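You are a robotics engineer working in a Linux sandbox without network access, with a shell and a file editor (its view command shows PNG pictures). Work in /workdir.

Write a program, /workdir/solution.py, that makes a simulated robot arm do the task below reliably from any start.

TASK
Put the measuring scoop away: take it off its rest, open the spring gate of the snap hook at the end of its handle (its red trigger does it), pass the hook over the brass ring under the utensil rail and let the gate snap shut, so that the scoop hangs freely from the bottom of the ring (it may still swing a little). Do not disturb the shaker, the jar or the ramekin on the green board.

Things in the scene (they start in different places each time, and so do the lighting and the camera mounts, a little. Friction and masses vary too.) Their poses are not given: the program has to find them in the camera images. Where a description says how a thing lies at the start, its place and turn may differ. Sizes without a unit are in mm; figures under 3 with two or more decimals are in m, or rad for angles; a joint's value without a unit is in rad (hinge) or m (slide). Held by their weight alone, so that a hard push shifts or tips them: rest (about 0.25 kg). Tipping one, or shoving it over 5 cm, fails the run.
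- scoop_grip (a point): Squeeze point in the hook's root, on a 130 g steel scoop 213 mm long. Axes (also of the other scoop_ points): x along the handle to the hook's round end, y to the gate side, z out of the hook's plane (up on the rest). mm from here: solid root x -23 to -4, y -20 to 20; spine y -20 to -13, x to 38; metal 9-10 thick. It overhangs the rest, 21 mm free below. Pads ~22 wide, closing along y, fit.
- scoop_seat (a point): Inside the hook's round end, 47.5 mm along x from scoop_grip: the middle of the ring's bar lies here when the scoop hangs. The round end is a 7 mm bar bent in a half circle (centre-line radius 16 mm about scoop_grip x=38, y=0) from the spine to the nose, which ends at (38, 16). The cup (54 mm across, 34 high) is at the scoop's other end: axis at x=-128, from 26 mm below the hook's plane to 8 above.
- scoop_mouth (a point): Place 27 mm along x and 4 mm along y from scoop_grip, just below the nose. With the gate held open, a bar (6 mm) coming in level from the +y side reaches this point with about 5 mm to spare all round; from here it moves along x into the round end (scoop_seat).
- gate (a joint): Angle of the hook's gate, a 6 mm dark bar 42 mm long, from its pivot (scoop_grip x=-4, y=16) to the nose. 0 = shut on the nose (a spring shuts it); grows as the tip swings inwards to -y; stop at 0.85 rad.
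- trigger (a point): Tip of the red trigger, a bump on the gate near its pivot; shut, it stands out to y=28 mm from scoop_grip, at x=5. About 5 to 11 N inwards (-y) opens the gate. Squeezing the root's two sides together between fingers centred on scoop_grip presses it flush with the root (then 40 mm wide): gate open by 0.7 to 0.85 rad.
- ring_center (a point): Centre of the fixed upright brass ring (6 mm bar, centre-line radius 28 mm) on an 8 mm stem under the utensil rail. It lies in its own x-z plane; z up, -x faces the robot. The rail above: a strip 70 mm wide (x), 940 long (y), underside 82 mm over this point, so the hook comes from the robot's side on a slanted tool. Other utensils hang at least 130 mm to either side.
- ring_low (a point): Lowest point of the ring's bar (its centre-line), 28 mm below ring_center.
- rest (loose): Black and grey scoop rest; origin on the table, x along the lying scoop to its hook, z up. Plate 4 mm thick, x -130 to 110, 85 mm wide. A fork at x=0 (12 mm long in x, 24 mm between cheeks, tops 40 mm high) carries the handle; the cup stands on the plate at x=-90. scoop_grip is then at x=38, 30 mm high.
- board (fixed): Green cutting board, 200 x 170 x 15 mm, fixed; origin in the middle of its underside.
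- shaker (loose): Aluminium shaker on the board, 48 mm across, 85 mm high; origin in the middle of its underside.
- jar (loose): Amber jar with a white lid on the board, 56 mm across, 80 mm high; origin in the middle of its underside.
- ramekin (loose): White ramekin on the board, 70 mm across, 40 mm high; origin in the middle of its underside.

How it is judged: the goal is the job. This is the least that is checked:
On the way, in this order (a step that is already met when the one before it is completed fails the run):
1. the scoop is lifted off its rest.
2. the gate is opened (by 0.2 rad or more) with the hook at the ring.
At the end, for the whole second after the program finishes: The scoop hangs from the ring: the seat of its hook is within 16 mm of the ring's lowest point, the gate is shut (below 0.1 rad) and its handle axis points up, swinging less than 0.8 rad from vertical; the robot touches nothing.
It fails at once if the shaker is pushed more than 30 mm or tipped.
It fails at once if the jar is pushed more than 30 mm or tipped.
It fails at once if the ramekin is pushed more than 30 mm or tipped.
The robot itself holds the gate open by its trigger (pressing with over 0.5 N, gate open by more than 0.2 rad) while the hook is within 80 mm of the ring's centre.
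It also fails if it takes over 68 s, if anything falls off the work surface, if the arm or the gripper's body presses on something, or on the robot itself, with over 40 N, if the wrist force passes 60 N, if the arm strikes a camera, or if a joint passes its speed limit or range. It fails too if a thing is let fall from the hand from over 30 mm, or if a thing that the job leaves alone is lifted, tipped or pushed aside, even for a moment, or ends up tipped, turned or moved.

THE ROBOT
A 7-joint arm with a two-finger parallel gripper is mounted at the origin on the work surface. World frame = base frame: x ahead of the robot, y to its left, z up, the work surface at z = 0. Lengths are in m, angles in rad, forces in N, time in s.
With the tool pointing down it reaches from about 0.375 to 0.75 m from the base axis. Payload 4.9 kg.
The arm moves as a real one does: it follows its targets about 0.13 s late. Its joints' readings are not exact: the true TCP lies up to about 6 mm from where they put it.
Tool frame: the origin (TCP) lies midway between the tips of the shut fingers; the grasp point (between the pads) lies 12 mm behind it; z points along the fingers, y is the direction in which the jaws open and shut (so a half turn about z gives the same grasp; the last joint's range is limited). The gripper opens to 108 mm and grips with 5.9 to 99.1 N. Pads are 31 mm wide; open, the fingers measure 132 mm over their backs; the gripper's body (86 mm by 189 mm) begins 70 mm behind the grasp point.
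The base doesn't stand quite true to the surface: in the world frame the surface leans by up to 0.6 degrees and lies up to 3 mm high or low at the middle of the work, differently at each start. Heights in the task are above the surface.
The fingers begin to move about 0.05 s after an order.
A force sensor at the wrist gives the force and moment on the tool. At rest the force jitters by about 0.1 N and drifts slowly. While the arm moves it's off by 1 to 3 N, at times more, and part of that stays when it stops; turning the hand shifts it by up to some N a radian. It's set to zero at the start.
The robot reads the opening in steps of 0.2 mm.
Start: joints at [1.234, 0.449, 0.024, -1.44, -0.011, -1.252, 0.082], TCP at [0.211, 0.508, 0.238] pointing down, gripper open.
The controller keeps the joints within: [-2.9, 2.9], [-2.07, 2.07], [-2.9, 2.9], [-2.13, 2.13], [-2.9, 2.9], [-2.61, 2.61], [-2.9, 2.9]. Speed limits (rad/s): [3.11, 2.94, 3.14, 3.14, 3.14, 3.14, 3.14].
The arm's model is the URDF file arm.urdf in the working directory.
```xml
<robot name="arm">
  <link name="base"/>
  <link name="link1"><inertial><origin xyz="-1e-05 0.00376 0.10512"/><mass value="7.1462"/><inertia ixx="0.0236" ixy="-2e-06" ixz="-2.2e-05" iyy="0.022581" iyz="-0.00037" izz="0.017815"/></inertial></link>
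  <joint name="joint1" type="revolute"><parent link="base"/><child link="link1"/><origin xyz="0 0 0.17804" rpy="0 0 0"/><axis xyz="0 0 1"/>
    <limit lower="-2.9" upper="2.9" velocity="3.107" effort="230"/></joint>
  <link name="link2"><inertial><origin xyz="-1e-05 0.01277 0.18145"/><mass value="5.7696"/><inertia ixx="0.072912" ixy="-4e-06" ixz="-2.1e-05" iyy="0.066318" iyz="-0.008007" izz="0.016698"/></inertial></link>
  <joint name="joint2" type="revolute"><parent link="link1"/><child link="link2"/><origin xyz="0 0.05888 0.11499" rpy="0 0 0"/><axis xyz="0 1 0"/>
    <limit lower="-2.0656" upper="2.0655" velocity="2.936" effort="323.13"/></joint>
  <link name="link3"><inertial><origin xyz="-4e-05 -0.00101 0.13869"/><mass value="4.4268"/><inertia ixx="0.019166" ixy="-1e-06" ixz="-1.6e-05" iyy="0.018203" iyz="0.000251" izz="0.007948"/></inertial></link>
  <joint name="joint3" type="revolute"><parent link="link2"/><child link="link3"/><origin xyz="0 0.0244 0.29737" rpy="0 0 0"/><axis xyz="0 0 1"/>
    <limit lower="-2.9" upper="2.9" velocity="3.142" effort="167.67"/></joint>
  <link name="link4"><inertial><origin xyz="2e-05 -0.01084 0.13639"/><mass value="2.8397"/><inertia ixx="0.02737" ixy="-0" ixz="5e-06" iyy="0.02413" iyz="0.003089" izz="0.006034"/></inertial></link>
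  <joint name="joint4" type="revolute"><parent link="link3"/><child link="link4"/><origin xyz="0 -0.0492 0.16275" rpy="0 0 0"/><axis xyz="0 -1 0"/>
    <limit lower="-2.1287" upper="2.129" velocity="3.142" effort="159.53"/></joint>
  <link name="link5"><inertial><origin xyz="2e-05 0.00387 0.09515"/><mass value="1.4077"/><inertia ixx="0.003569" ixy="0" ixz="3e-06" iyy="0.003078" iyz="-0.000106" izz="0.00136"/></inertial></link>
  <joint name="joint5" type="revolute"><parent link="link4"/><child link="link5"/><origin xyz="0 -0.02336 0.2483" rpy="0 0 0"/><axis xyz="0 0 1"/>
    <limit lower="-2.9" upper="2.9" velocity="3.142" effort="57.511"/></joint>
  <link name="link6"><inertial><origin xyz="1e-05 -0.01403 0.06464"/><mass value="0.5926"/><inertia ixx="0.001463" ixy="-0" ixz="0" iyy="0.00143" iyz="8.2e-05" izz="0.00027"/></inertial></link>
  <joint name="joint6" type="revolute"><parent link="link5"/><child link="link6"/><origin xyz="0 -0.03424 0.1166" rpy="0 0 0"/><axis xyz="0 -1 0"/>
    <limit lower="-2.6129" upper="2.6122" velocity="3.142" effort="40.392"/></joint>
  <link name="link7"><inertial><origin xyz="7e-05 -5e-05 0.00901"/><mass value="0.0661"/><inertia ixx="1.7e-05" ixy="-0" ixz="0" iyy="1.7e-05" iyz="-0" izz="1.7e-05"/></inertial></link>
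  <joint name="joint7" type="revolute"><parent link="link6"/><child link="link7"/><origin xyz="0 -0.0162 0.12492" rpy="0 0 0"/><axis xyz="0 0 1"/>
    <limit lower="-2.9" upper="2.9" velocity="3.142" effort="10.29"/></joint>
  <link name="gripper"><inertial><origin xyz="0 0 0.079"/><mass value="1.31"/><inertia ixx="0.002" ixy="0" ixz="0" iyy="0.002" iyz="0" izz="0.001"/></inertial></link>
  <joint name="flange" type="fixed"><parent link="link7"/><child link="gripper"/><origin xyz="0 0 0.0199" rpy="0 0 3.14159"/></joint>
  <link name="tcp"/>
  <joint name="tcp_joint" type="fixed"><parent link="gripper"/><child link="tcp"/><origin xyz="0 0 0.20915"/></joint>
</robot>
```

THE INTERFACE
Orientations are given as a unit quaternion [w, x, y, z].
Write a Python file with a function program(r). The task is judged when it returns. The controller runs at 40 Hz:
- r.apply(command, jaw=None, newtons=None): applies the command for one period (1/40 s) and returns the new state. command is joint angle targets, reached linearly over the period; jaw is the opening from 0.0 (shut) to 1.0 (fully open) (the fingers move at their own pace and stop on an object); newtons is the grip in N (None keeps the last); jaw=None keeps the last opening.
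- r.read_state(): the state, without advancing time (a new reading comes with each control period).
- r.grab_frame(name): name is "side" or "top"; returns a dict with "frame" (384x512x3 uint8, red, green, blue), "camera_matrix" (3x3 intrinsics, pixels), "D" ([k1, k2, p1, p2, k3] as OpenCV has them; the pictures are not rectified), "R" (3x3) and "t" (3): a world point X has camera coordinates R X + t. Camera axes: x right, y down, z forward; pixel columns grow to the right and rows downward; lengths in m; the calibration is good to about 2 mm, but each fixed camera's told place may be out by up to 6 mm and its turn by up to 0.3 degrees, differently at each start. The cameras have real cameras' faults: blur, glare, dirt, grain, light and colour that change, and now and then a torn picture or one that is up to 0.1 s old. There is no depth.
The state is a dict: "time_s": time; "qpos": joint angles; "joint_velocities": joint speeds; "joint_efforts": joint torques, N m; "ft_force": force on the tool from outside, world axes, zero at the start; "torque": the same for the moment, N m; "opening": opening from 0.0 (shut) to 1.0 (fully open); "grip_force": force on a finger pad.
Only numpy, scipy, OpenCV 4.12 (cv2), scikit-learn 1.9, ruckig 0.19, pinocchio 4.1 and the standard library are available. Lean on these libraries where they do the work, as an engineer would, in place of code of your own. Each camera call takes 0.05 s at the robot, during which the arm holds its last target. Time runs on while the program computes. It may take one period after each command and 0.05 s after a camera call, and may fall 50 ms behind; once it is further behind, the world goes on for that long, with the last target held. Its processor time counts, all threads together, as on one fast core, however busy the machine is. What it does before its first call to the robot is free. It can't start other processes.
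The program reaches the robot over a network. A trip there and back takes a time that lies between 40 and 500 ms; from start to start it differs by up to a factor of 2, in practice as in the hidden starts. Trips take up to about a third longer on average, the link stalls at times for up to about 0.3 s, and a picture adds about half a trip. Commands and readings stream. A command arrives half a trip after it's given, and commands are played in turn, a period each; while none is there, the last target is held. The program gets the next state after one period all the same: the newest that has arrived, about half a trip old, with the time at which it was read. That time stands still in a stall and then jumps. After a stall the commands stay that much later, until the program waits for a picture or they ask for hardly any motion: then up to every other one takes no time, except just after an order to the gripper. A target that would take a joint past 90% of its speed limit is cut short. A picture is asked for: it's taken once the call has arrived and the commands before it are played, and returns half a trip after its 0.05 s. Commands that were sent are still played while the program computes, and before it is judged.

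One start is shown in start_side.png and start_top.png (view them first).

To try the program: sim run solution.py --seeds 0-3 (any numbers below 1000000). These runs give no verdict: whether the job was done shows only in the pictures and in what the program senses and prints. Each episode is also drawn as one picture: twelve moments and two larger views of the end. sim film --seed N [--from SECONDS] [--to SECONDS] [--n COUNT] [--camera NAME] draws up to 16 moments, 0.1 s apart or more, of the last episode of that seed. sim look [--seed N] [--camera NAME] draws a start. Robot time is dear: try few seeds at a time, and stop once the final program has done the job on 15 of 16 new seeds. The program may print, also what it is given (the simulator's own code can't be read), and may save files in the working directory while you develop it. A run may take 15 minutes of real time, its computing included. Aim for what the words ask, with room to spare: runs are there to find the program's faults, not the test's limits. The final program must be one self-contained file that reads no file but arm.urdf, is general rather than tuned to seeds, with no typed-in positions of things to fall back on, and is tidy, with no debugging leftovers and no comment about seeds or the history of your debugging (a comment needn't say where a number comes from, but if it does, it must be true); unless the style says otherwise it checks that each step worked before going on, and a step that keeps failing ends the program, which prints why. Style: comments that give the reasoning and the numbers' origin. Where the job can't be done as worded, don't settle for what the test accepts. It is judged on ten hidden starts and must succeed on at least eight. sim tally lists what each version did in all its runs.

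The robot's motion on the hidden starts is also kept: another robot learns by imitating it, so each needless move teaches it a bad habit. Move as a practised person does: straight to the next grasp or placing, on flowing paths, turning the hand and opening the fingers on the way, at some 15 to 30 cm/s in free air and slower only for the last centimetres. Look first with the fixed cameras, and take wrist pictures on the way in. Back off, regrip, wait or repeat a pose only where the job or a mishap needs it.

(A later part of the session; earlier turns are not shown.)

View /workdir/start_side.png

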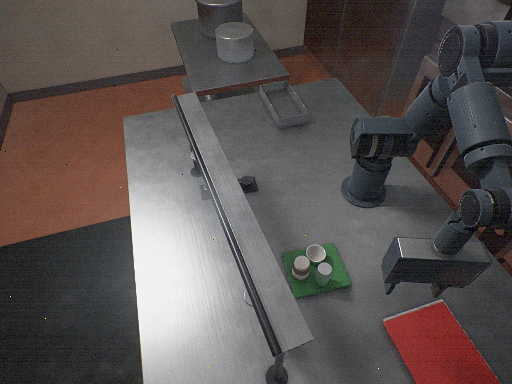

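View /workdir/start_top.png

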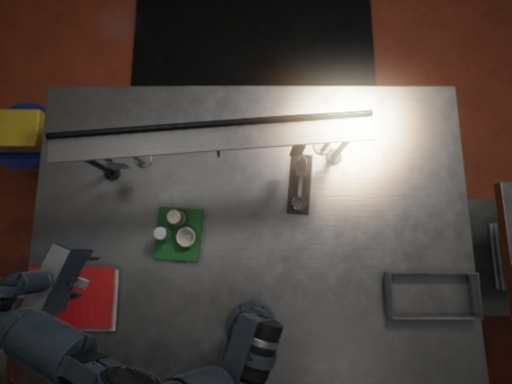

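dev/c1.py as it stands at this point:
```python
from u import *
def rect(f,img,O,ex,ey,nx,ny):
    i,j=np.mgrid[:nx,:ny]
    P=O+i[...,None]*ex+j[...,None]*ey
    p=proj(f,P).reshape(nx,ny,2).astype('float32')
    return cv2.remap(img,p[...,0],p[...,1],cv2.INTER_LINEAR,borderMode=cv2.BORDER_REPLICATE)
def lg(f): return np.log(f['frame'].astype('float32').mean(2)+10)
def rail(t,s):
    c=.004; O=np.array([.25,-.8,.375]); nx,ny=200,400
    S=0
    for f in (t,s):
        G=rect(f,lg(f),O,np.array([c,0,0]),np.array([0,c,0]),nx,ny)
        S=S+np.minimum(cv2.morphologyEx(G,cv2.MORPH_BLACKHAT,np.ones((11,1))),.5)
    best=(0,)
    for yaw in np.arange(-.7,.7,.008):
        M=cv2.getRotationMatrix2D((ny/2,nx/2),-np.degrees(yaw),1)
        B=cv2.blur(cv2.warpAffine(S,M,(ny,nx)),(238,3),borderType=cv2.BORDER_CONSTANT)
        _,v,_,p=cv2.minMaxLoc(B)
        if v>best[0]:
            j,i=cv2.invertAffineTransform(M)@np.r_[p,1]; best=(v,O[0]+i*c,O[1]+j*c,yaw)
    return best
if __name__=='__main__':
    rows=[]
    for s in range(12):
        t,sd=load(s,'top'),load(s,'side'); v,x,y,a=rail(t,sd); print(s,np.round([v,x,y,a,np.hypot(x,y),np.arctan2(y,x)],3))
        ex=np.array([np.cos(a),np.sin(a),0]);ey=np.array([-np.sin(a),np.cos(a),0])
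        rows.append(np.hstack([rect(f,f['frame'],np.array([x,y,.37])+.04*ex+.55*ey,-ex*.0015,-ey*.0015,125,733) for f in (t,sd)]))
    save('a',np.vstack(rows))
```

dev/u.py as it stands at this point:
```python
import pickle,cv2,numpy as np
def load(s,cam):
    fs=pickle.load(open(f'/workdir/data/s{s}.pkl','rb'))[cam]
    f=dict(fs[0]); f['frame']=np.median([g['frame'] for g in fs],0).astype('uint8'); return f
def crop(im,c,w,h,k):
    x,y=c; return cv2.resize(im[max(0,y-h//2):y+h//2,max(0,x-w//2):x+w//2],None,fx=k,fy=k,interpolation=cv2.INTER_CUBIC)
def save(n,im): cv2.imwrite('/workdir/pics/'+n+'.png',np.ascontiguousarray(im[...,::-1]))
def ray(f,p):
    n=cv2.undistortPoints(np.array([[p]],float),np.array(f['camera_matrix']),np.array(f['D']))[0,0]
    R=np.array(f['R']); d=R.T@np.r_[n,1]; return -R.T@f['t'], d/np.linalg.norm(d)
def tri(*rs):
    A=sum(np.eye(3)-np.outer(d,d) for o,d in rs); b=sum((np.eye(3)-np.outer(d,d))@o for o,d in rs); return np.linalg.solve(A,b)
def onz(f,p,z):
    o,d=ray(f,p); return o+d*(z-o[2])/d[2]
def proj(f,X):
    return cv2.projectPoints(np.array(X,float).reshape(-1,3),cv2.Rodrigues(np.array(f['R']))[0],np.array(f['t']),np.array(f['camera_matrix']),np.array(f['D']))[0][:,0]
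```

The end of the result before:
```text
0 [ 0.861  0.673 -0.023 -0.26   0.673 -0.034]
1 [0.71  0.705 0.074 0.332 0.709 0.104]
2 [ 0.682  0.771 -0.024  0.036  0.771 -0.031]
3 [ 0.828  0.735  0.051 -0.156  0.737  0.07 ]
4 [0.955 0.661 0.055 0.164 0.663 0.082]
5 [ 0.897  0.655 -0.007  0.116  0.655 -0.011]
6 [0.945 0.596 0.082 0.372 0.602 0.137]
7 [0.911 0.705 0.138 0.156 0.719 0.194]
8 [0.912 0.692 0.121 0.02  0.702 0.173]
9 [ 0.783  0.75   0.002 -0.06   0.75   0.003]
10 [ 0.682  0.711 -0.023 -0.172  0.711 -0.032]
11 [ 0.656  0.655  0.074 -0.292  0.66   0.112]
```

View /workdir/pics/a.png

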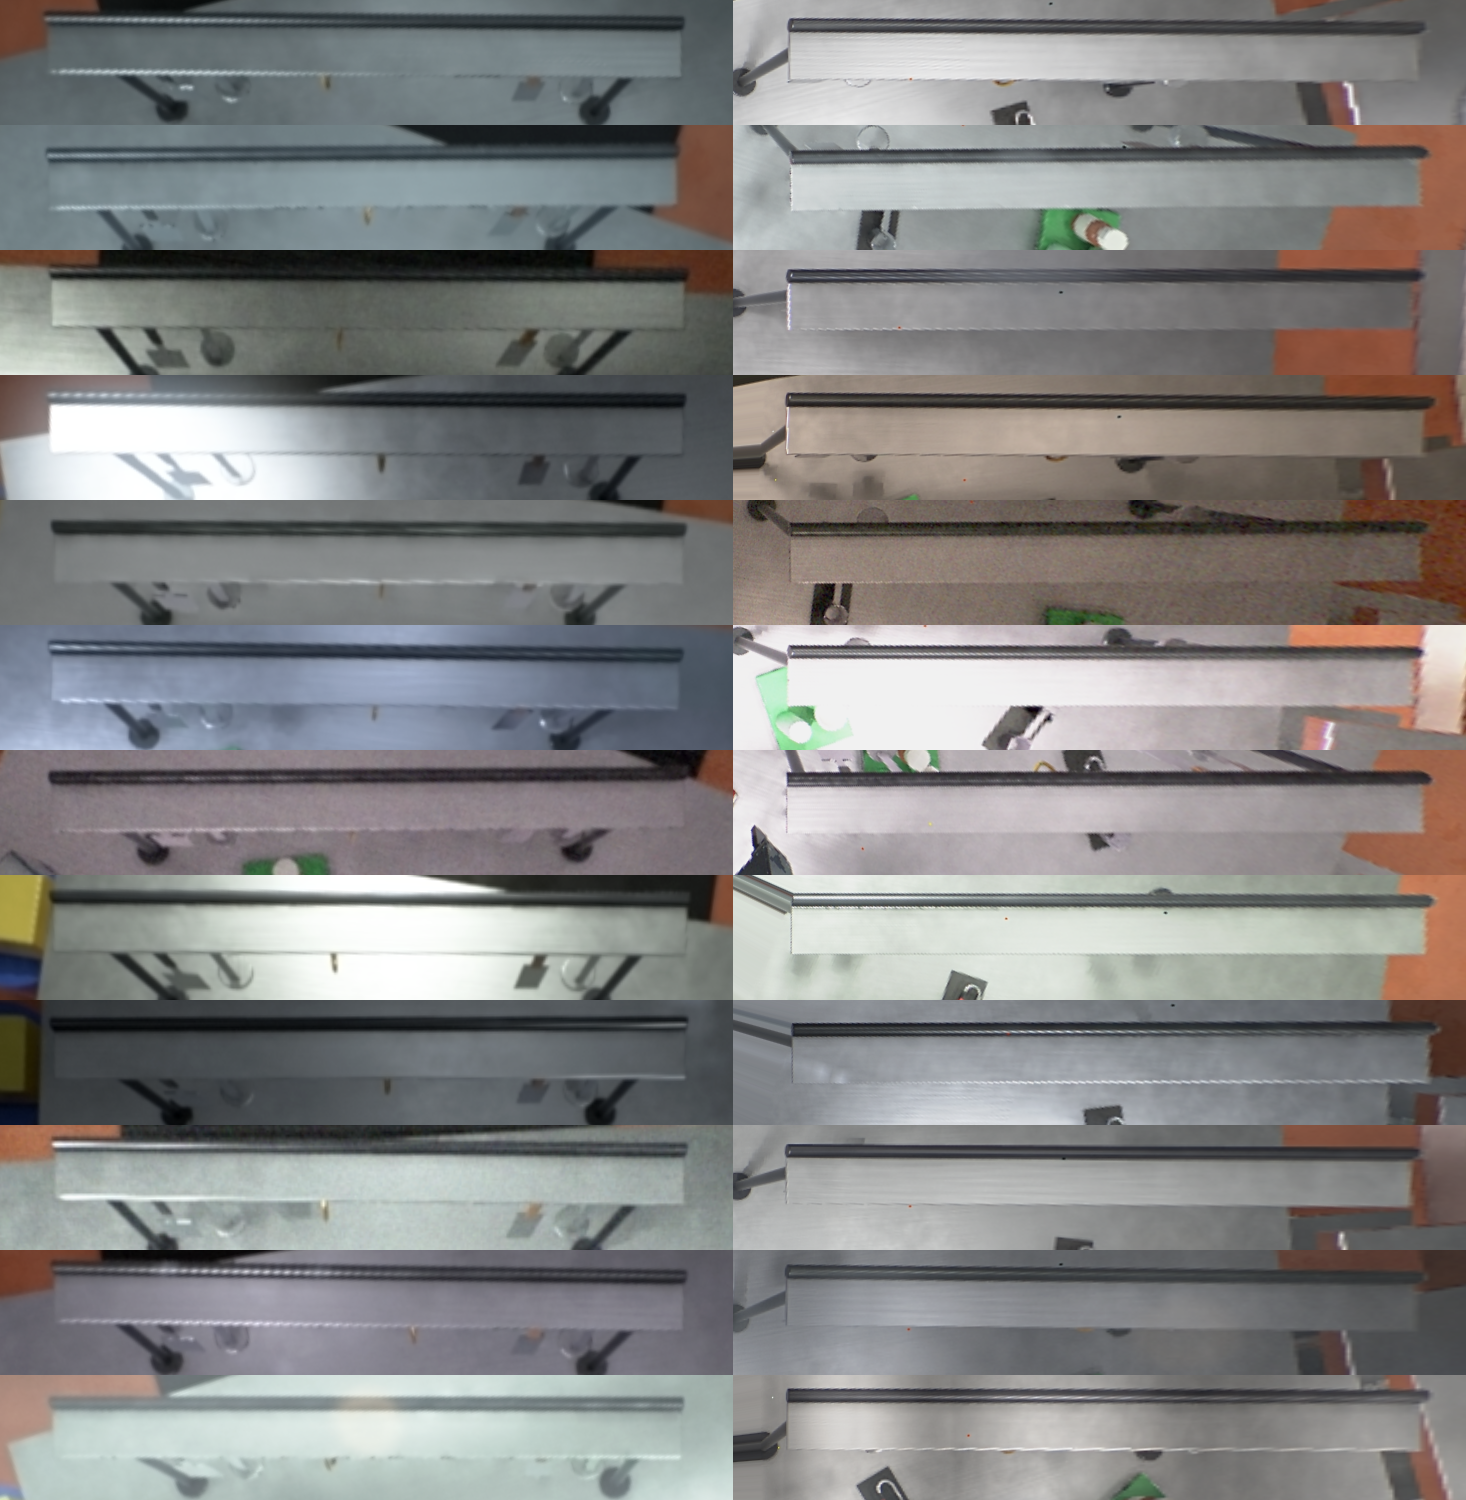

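```bash
cd /workdir/dev; cat > c2.py <<'E'
from c1 import *
import time
def rest(t):
    c=.004; O=np.array([.2,-.6,.004]); nx,ny=150,300
    G=rect(t,lg(t),O,np.array([c,0,0]),np.array([0,c,0]),nx,ny)
    best=(0,)
    i,j=(np.mgrid[:81,:81]-40)*c
    for yaw in np.arange(-np.pi/2,np.pi/2,.06):
        u=i*np.cos(yaw)+j*np.sin(yaw); v=-i*np.sin(yaw)+j*np.cos(yaw)
        d=np.maximum(abs(u)-.12,abs(v)-.0425)
        T=((d>.002)&(d<.016))*1.; I=((d<-.002)&(d>-.014))*1.
        M=((T+I)>0).astype('float32')
        B=cv2.filter2D(G,-1,(T/T.sum()-I/I.sum()).astype('float32'))
        m=cv2.filter2D(G,-1,M/M.sum()); v=cv2.filter2D(G*G,-1,M/M.sum())-m*m
        B=B/2/np.sqrt(v+.003)
        _,v,_,p=cv2.minMaxLoc(B)
        if v>best[0]: best=(v,O[0]+p[1]*c,O[1]+p[0]*c,yaw)
    return best
if __name__=='__main__':
    rows=[]
    for s in range(12):
        t,sd=load(s,'top'),load(s,'side'); _,rx,ry,ra=rail(t,sd); t0=time.time(); v,x,y,a=rest(t)
        ex=np.array([np.cos(a),np.sin(a),0]);ey=np.array([-np.sin(a),np.cos(a),0])
        g=np.array([x,y,.03])+.048*ex
        print(s,np.round([v,*g[:2],a,np.hypot(*g[:2]),np.arctan2(g[1],g[0]),(np.array([rx,ry])-g[:2])@[np.cos(ra),np.sin(ra)]-.08,time.time()-t0],3))
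        rows.append(np.vstack([rect(f,f['frame'],np.array([x,y,.03])+.15*ex+.06*ey,-ex*.0005,-ey*.0005,600,240)[::1] for f in (t,)]))
    save('a',np.vstack([np.hstack(rows[:6]),np.hstack(rows[6:])]))
E
python c2.py
```

View /workdir/pics/a.png

```text
0 [ 0.931  0.484 -0.178  0.049  0.516 -0.352  0.063  0.319]
1 [0.917 0.483 0.172 0.169 0.513 0.342 0.097 0.313]
2 [ 0.941  0.472 -0.209 -0.011  0.516 -0.416  0.225  0.309]
3 [ 0.899  0.503 -0.16   0.169  0.528 -0.308  0.116  0.31 ]
4 [0.897 0.476 0.294 0.049 0.56  0.554 0.064 0.318]
5 [ 0.932  0.525 -0.277 -0.551  0.594 -0.486  0.08   0.311]
6 [ 0.933  0.54  -0.241  0.709  0.592 -0.419  0.09   0.311]
7 [ 0.853  0.443  0.115 -0.191  0.458  0.254  0.183  0.315]
8 [ 0.886  0.439 -0.204  0.169  0.484 -0.435  0.179  0.315]
9 [ 0.934  0.511 -0.325 -0.191  0.606 -0.567  0.139  0.311]
10 [0.906 0.5   0.365 0.109 0.619 0.631 0.195 0.312]
11 [0.896 0.551 0.263 0.229 0.61  0.445 0.075 0.32 ]
```

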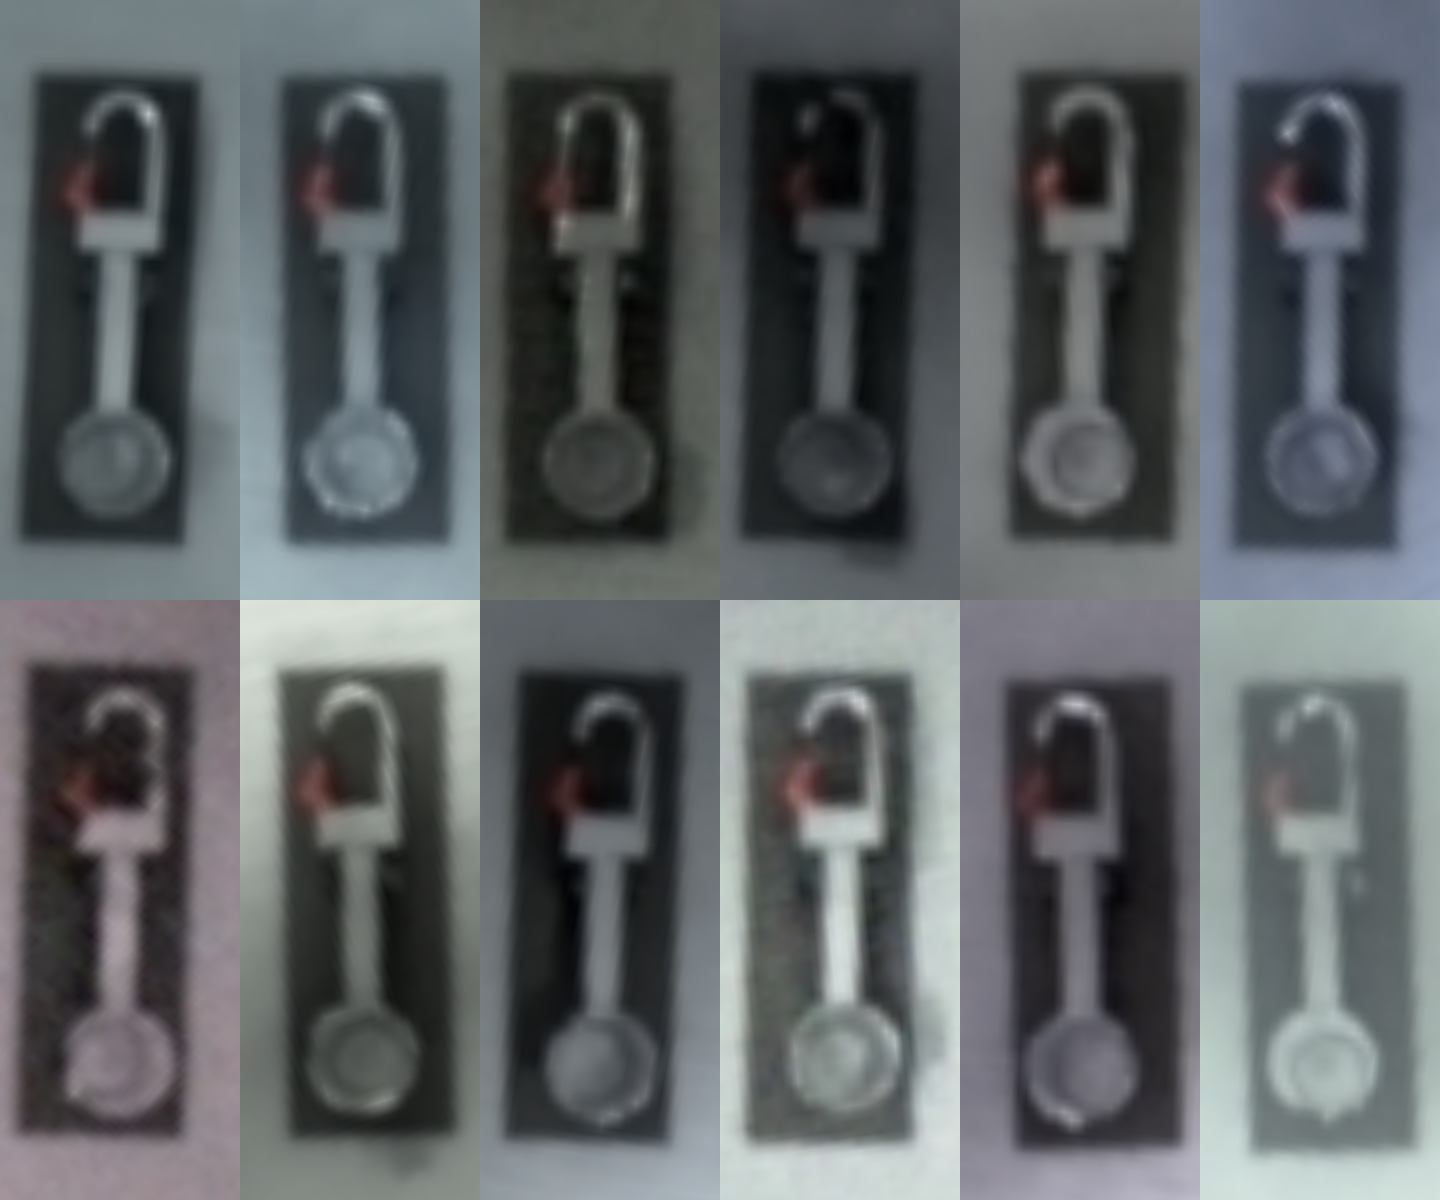

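```bash
cd /workdir/dev; mkdir -p ../data/look; for s in $(seq 12 71); do p=$(sim look --seed $s --camera top | awk '{print $2}'); mv $p ../data/look/t$s.png; done; python - <<'E'
from c2 import *
t=load(0,'top'); out=[]
for s in ['S']+list(range(12,72)):
    f=dict(t); f['frame']=cv2.imread('../start_top.png' if s=='S' else f'../data/look/t{s}.png')[...,::-1].copy()
    _,rx,ry,ra=rail(f,f); v,x,y,a=rest(f)
    g=np.array([x,y])+.048*np.array([np.cos(a),np.sin(a)]); d=g-[rx,ry]
    out.append((-d@[np.cos(ra),np.sin(ra)]-.08,d@[-np.sin(ra),np.cos(ra)],*g,a,rx,ry,ra,v,s,f['frame']))
out.sort(key=lambda o:o[0])
for o in out: print(o[9],np.round(o[:9],3))
ims=[o[10][30:290] for o in out[:12]]
save('a',np.vstack([np.hstack(ims[i:i+3]) for i in (0,3,6,9)]))
E
```

View /workdir/pics/a.png

```text
67 [-0.051 -0.1    0.519 -0.177 -0.191  0.576 -0.09  -0.3    0.803]
34 [-0.036 -0.355  0.476 -0.346  0.049  0.678 -0.05  -0.476  0.724]
60 [-0.02   0.35   0.488  0.328 -0.431  0.654  0.014  0.316  0.907]
18 [-0.017  0.107  0.578  0.085 -0.311  0.637 -0.024 -0.028  0.91 ]
14 [-0.012  0.119  0.549  0.159 -0.371  0.652  0.068  0.332  0.765]
27 [-0.003  0.17   0.499  0.131 -0.191  0.623 -0.008  0.3    0.938]
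59 [0.006 0.337 0.467 0.284 0.169 0.681 0.009 0.412 0.767]
50 [ 0.011  0.261  0.392  0.254 -0.131  0.593  0.065  0.484  0.9  ]
66 [ 0.022 -0.192  0.509 -0.144  0.529  0.647  0.025 -0.196  0.963]
57 [ 0.035 -0.279  0.523 -0.297  0.229  0.731 -0.079 -0.372  0.898]
22 [ 0.038  0.282  0.46   0.24  -0.851  0.632 -0.012  0.204  0.888]
61 [0.041 0.263 0.472 0.275 0.409 0.633 0.034 0.156 0.876]
S [ 0.041 -0.309  0.56  -0.186 -0.131  0.662  0.129  0.06   0.611]
28 [0.047 0.236 0.456 0.363 0.589 0.618 0.149 0.156 0.905]
49 [ 0.048  0.164  0.551  0.208  0.169  0.672  0.039 -0.044  0.824]
55 [ 0.048 -0.311  0.52  -0.334  0.049  0.685 -0.041 -0.124  0.917]
47 [ 0.054  0.132  0.509  0.204  0.349  0.607  0.044 -0.244  0.73 ]
69 [ 0.06   0.406  0.453  0.336  0.349  0.718 -0.002  0.332  0.921]
48 [ 0.063 -0.349  0.548 -0.324 -0.731  0.727  0.008 -0.108  0.932]
38 [ 0.065  0.231  0.592  0.276 -0.431  0.721  0.035 -0.068  0.902]
39 [ 0.066 -0.148  0.563 -0.246  0.469  0.712 -0.101 -0.02   0.785]
44 [ 0.071 -0.239  0.604 -0.183  0.109  0.738  0.066  0.068  0.911]
25 [ 0.073 -0.298  0.583 -0.322  0.469  0.756 -0.035 -0.068  0.817]
58 [ 0.076 -0.486  0.462 -0.391 -0.491  0.688  0.067 -0.148  0.945]
13 [ 0.078  0.152  0.56   0.21  -0.131  0.745  0.093  0.204  0.857]
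17 [ 0.078  0.068  0.496  0.134  0.049  0.628  0.023 -0.292  0.921]
33 [ 0.09   0.307  0.539  0.307 -0.191  0.748  0.025  0.132  0.9  ]
37 [ 0.093 -0.278  0.464 -0.221  0.409  0.587  0.082  0.172  0.935]
42 [ 0.094 -0.179  0.51  -0.199  0.649  0.742 -0.107 -0.42   0.809]
56 [ 0.106 -0.266  0.572 -0.307  0.109  0.754 -0.039  0.012  0.949]
21 [ 0.106 -0.467  0.412 -0.327  0.109  0.685  0.095 -0.196  0.911]
35 [ 0.112 -0.464  0.468 -0.4   -0.851  0.639  0.072  0.044  0.948]
53 [ 0.114 -0.24   0.576 -0.191 -0.071  0.726  0.078  0.172  0.829]
51 [ 0.117  0.184  0.524  0.201 -0.071  0.604 -0.057 -0.516  0.914]
32 [ 0.118 -0.126  0.616 -0.241 -0.011  0.787 -0.08   0.188  0.925]
40 [ 0.119 -0.311  0.388 -0.36  -0.431  0.654 -0.104 -0.236  0.926]
29 [ 0.122  0.207  0.543  0.291  0.229  0.704  0.051 -0.18   0.867]
20 [ 0.123 -0.265  0.536 -0.335 -0.071  0.661 -0.026  0.268  0.871]
62 [ 0.125 -0.091  0.495  0.092 -0.971  0.717  0.127 -0.26   0.945]
64 [ 0.138  0.085  0.525  0.188  0.349  0.732  0.079 -0.116  0.915]
68 [ 0.156 -0.286  0.456 -0.251  0.109  0.727  0.002 -0.132  0.871]
26 [ 0.157  0.446  0.534  0.124 -0.251  0.593 -0.377 -0.372  0.94 ]
71 [ 0.157 -0.162  0.492 -0.129  0.409  0.713  0.054  0.092  0.951]
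52 [ 0.164  0.234  0.461  0.247 -0.371  0.694  0.002 -0.044  0.913]
24 [ 0.182 -0.406  0.395 -0.392 -0.611  0.618  0.037  0.092  0.939]
23 [ 0.188  0.181  0.428  0.241  0.109  0.63  -0.011 -0.3    0.919]
36 [ 0.188  0.34   0.568  0.334 -0.131  0.66  -0.089 -0.452  0.906]
15 [ 0.2    0.336  0.446  0.258  0.289  0.686 -0.109 -0.116  0.943]
19 [ 0.202  0.284  0.441  0.376  0.349  0.686  0.06  -0.124  0.955]
54 [ 0.204  0.397  0.394  0.309  0.769  0.737 -0.039  0.156  0.956]
70 [ 0.215 -0.231  0.42  -0.329 -0.011  0.682 -0.06   0.132  0.814]
30 [ 0.219 -0.379  0.379 -0.329  0.229  0.708  0.023 -0.084  0.904]
46 [ 0.229 -0.255  0.398 -0.363 -0.491  0.736 -0.148 -0.124  0.942]
45 [0.232 0.242 0.435 0.287 0.229 0.759 0.062 0.052 0.916]
31 [ 0.236  0.328  0.492  0.299  0.709  0.762 -0.067 -0.132  0.93 ]
43 [ 0.24  -0.091  0.419 -0.26   0.169  0.74  -0.173 -0.012  0.938]
41 [ 0.249  0.299  0.43   0.333  0.769  0.704 -0.017 -0.172  0.914]
65 [ 0.274 -0.318  0.385 -0.381 -0.551  0.689 -0.014  0.148  0.857]
63 [ 0.285 -0.318  0.52  -0.253 -0.011  0.67   0.208  0.54   0.941]
16 [ 0.288  0.312  0.555  0.358  0.469  0.706 -0.1   -0.548  0.923]
12 [ 0.341  0.248  0.38   0.382  0.049  0.711  0.023 -0.292  0.901]
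```

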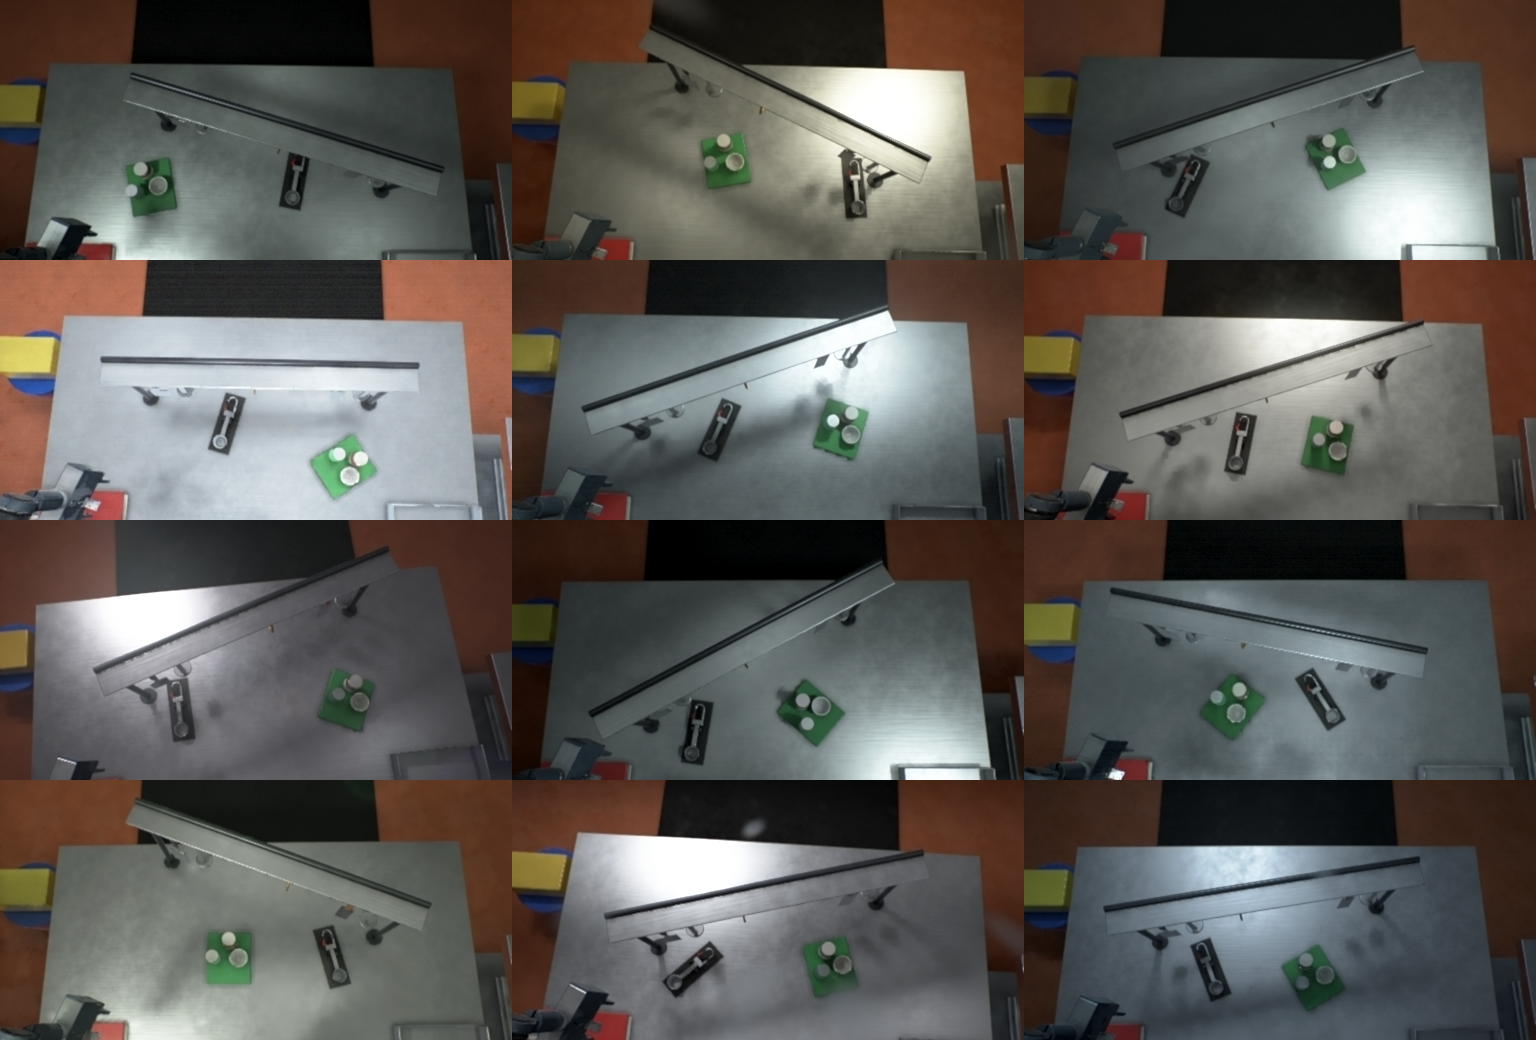

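```bash
cd /workdir/dev; python - <<'E'
from c2 import *
np.set_printoptions(precision=3,suppress=True)
def RF(s):
    t,sd=load(s,'top'),load(s,'side'); _,x,y,a=rail(t,sd)
    R=np.array([[np.cos(a),-np.sin(a),0],[np.sin(a),np.cos(a),0],[0,0,1]]); return t,sd,R,np.array([x,y,0])
t,sd,R,o=RF(7)
P=lambda p:(45+p[0]/4-.375,80+p[1]/4-.375)
F=[R.T@(onz(t,P(p),.005)-o) for p in [(311,308),(1178,273)]]; print(F)
print([R.T@(onz(t,P(p),.368)-o) for p in [(76,221),(1346,177),(1341,90)]])
for n,p in dict(sl1=(335,278),sl2=(385,278),ll=(440,243),sr1=(1010,251),sr2=(1058,250),sr3=(1025,205),sr4=(1075,205),lr=(1137,218),ring=(642,236)).items():
    a,d=ray(t,P(p)); a=R.T@(a-o); d=R.T@d; print(n,[a+d*(x-a[0])/d[0] for x in (-.075,-.045,-.015)])
t,sd,R,o=RF(6)
for n,p in dict(lr=(186,160.7),sr=(204,180.7),ll=(287,282.7),sl=(317.3,319.7),ring=(237.5,208.5)).items():
    a,d=ray(sd,p); a=R.T@(a-o); d=R.T@d; print(n,[a+d*(x-a[0])/d[0] for x in (-.075,-.045,-.015)])
import pinocchio as pin
m=pin.buildModelFromUrdf('../arm.urdf'); d=m.createData()
q=np.array([1.2342,0.44993,0.02435,-1.4405,-0.01105,-1.25233,0.0816]); pin.framesForwardKinematics(m,d,q)
ims=[]
for s in (7,0):
  f=load(s,'side'); im=cv2.resize(f['frame'][:,330:],None,fx=4,fy=4,interpolation=cv2.INTER_CUBIC)
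  for j in range(1,8):
    X=d.oMi[j].translation; p=(proj(f,X)[0]-[330,0]+.5)*4; z=(np.array(f['R'])@X+f['t'])[2]
    cv2.circle(im,tuple(p.astype(int)),int(.04*331/z*4),(255,255,0),1); cv2.putText(im,str(j),tuple(p.astype(int)),0,1,(255,255,0))
  ims.append(im)
save('a',np.hstack(ims))
E
```

View /workdir/pics/a.png

```text
[array([-0.023,  0.437,  0.005]), array([-0.024, -0.444,  0.005])]
[array([-0.073,  0.47 ,  0.368]), array([-0.08 , -0.478,  0.368]), array([-0.01 , -0.483,  0.368])]
sl1 [array([-0.075,  0.328,  0.228]), array([-0.045,  0.359,  0.148]), array([-0.015,  0.39 ,  0.068])]
sl2 [array([-0.075,  0.287,  0.223]), array([-0.045,  0.315,  0.142]), array([-0.015,  0.343,  0.061])]
ll [array([-0.075,  0.219,  0.296]), array([-0.045,  0.242,  0.221]), array([-0.015,  0.264,  0.146])]
sr1 [array([-0.075, -0.243,  0.224]), array([-0.045, -0.255,  0.143]), array([-0.015, -0.266,  0.063])]
sr2 [array([-0.075, -0.284,  0.222]), array([-0.045, -0.299,  0.141]), array([-0.015, -0.314,  0.06 ])]
sr3 [array([-0.075, -0.243,  0.324]), array([-0.045, -0.254,  0.251]), array([-0.015, -0.266,  0.178])]
sr4 [array([-0.075, -0.282,  0.32 ]), array([-0.045, -0.297,  0.247]), array([-0.015, -0.312,  0.173])]
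lr [array([-0.075, -0.338,  0.288]), array([-0.045, -0.356,  0.212]), array([-0.015, -0.375,  0.136])]
ring [array([-0.075,  0.059,  0.292]), array([-0.045,  0.07 ,  0.217]), array([-0.015,  0.08 ,  0.141])]
lr [array([-0.075, -0.484,  0.053]), array([-0.045, -0.404,  0.13 ]), array([-0.015, -0.323,  0.207])]
sr [array([-0.075, -0.321,  0.067]), array([-0.045, -0.253,  0.143]), array([-0.015, -0.185,  0.218])]
ll [array([-0.075,  0.224,  0.06 ]), array([-0.045,  0.25 ,  0.136]), array([-0.015,  0.276,  0.212])]
sl [array([-0.075,  0.369,  0.059]), array([-0.045,  0.384,  0.135]), array([-0.015,  0.398,  0.211])]
ring [array([-0.075, -0.066,  0.145]), array([-0.045, -0.018,  0.214]), array([-0.015,  0.03 ,  0.284])]
```

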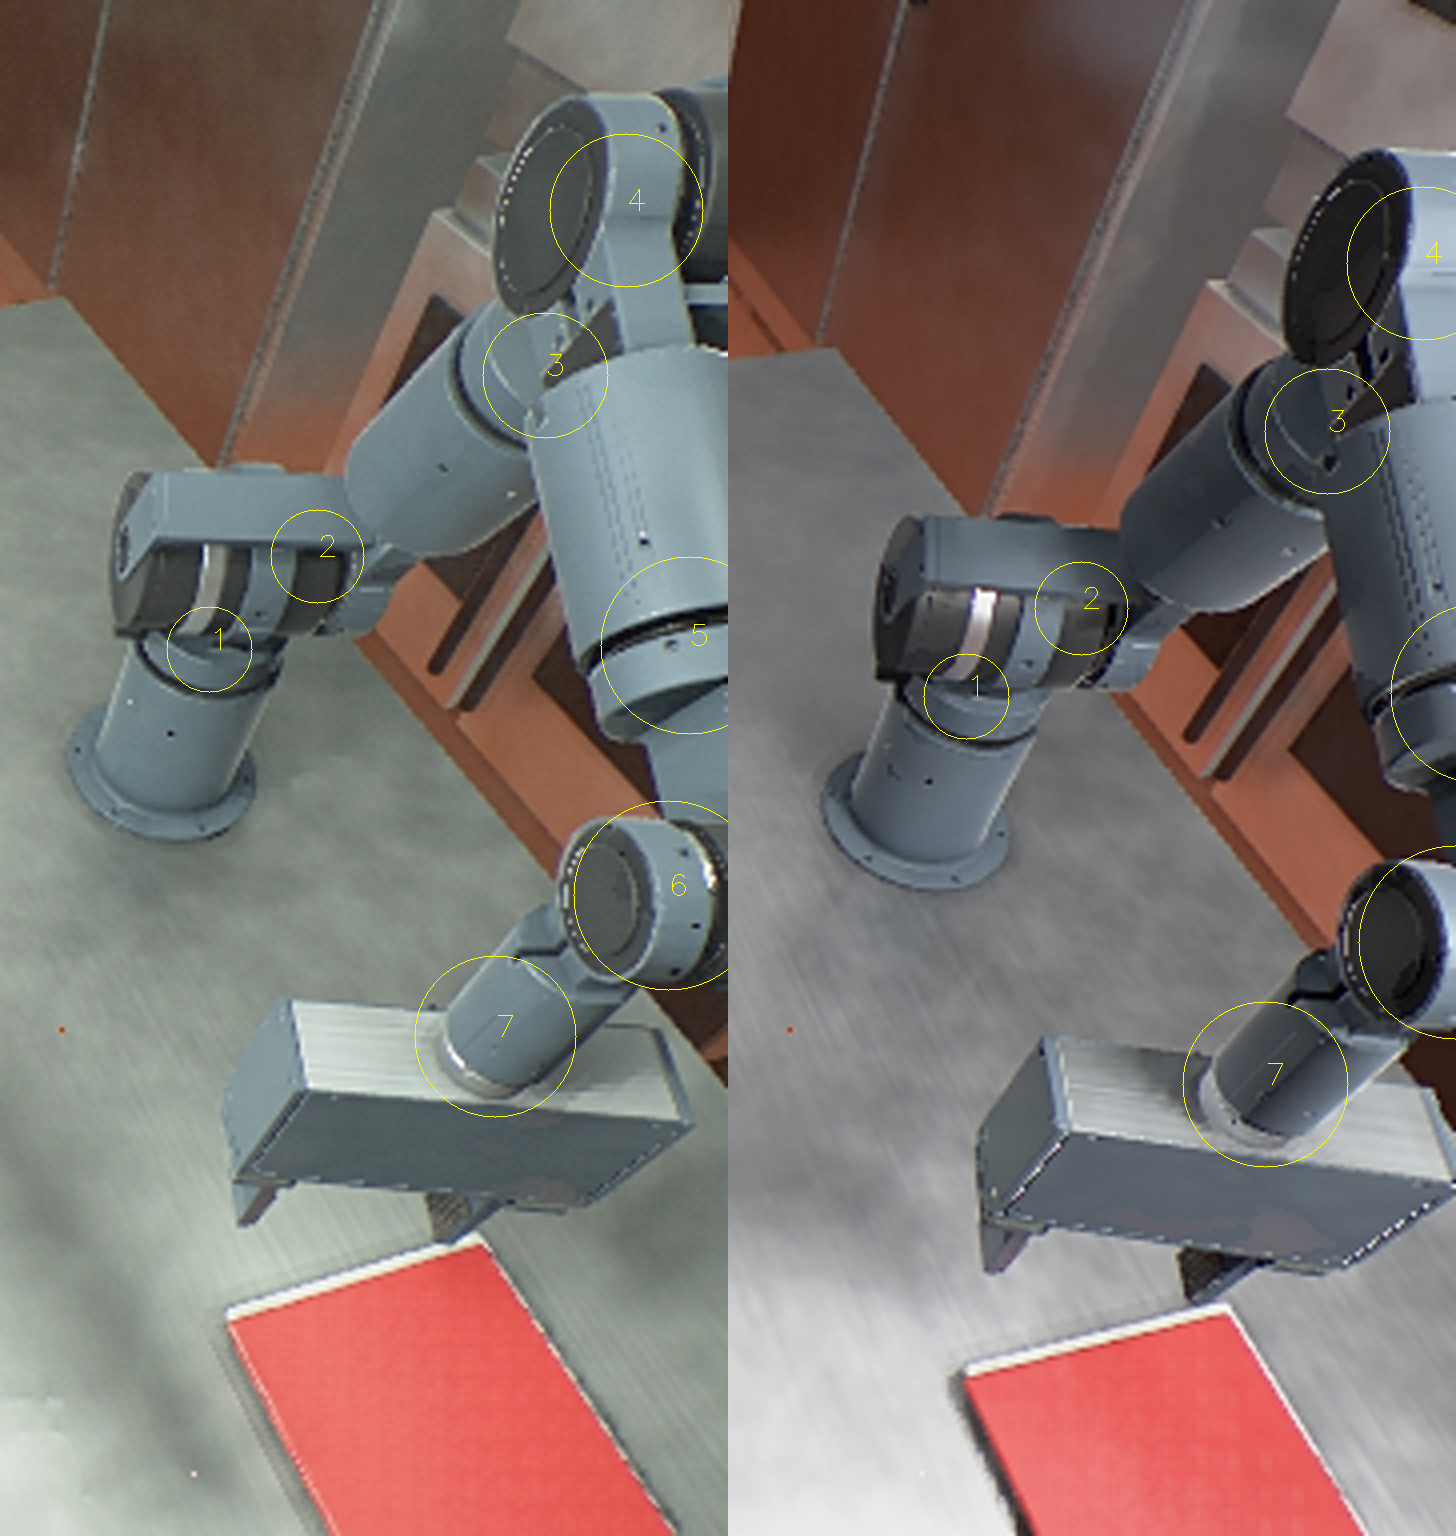

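```bash
cd /workdir/dev; python - <<'E'
from u import *
# frame faults
for s in range(12):
    d=pickle.load(open(f'../data/s{s}.pkl','rb')); o=[]
    for cam in d:
        F=np.array([f['frame'] for f in d[cam]],float).mean(3); m=np.median(F,0)
        o.append([ (round(np.abs(f-m).mean(),1), round(np.abs(f-m).mean(1).max(),1), round(f.mean())) for f in F])
    print(s,str(o).replace('np.float64',''))
from c2 import *
ims=[]
for s in (0,3,6,11):
    t,sd=load(s,'top'),load(s,'side'); _,x,y,a=rail(t,sd)
    R=np.array([[np.cos(a),-np.sin(a),0],[np.sin(a),np.cos(a),0],[0,0,1]]); o=np.array([x,y,0])
    ims.append(np.vstack([crop(f['frame'],proj(f,o+R@p)[0].astype(int),48,48,8) for f,p in [(t,[-.06,0,.3]),(sd,[-.045,0,.28]),(sd,[-.03,.46,.37]),(sd,[-.03,.44,.02])] if proj(f,o+R@p)[0,1]<359]+[np.zeros((384*2,384,3),'uint8')])[:1536])
save('a',np.hstack(ims))
E
```

View /workdir/pics/a.png

```text
0 [[((0.2), (0.4), 94), ((0.2), (0.4), 94), ((5.9), (8.1), 88)], [((0.4), (0.6), 119), ((0.5), (0.6), 119), ((0.4), (0.5), 119)]]
1 [[((0.3), (0.5), 105), ((0.3), (0.5), 106), ((0.3), (0.5), 105)], [((0.6), (1.4), 117), ((3.5), (6.8), 118), ((0.6), (1.3), 117)]]
2 [[((0.6), (4.2), 81), ((16.4), (25.3), 98), ((4.5), (11.5), 77)], [((0.4), (0.6), 114), ((0.6), (0.8), 113), ((0.5), (0.9), 114)]]
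3 [[((0.0), (0.2), 77), ((11.2), (15.5), 66), ((12.6), (17.3), 89)], [((1.0), (1.6), 87), ((1.0), (1.6), 87), ((1.0), (1.9), 87)]]
4 [[((0.0), (0.1), 89), ((14.0), (21.3), 103), ((12.3), (22.0), 76)], [((5.6), (12.5), 78), ((5.1), (10.9), 77), ((5.1), (9.0), 77)]]
5 [[((0.2), (0.3), 113), ((0.2), (0.3), 113), ((30.1), (38.5), 83)], [((2.0), (4.0), 153), ((2.0), (4.6), 153), ((2.0), (4.2), 153)]]
6 [[((2.9), (10.0), 95), ((5.1), (13.4), 89), ((2.2), (7.4), 94)], [((3.2), (9.8), 118), ((7.0), (15.6), 120), ((2.2), (9.1), 117)]]
7 [[((6.2), (8.1), 105), ((0.0), (0.0), 99), ((12.7), (17.5), 86)], [((0.7), (1.5), 139), ((0.8), (2.0), 139), ((2.1), (4.7), 138)]]
8 [[((1.2), (6.5), 69), ((3.5), (10.3), 74), ((3.0), (7.9), 70)], [((0.6), (0.9), 94), ((0.6), (0.9), 95), ((0.7), (1.0), 94)]]
9 [[((3.7), (13.6), 139), ((2.4), (8.1), 143), ((2.6), (10.6), 144)], [((0.8), (1.9), 107), ((1.2), (2.6), 109), ((0.6), (1.5), 109)]]
10 [[((0.2), (1.5), 98), ((6.8), (10.4), 91), ((1.4), (3.4), 99)], [((0.7), (3.9), 93), ((5.4), (14.3), 91), ((2.8), (7.2), 93)]]
11 [[((26.4), (57.7), 174), ((4.4), (20.2), 164), ((3.0), (14.3), 171)], [((12.0), (23.4), 109), ((4.5), (8.6), 110), ((0.5), (4.4), 110)]]
```

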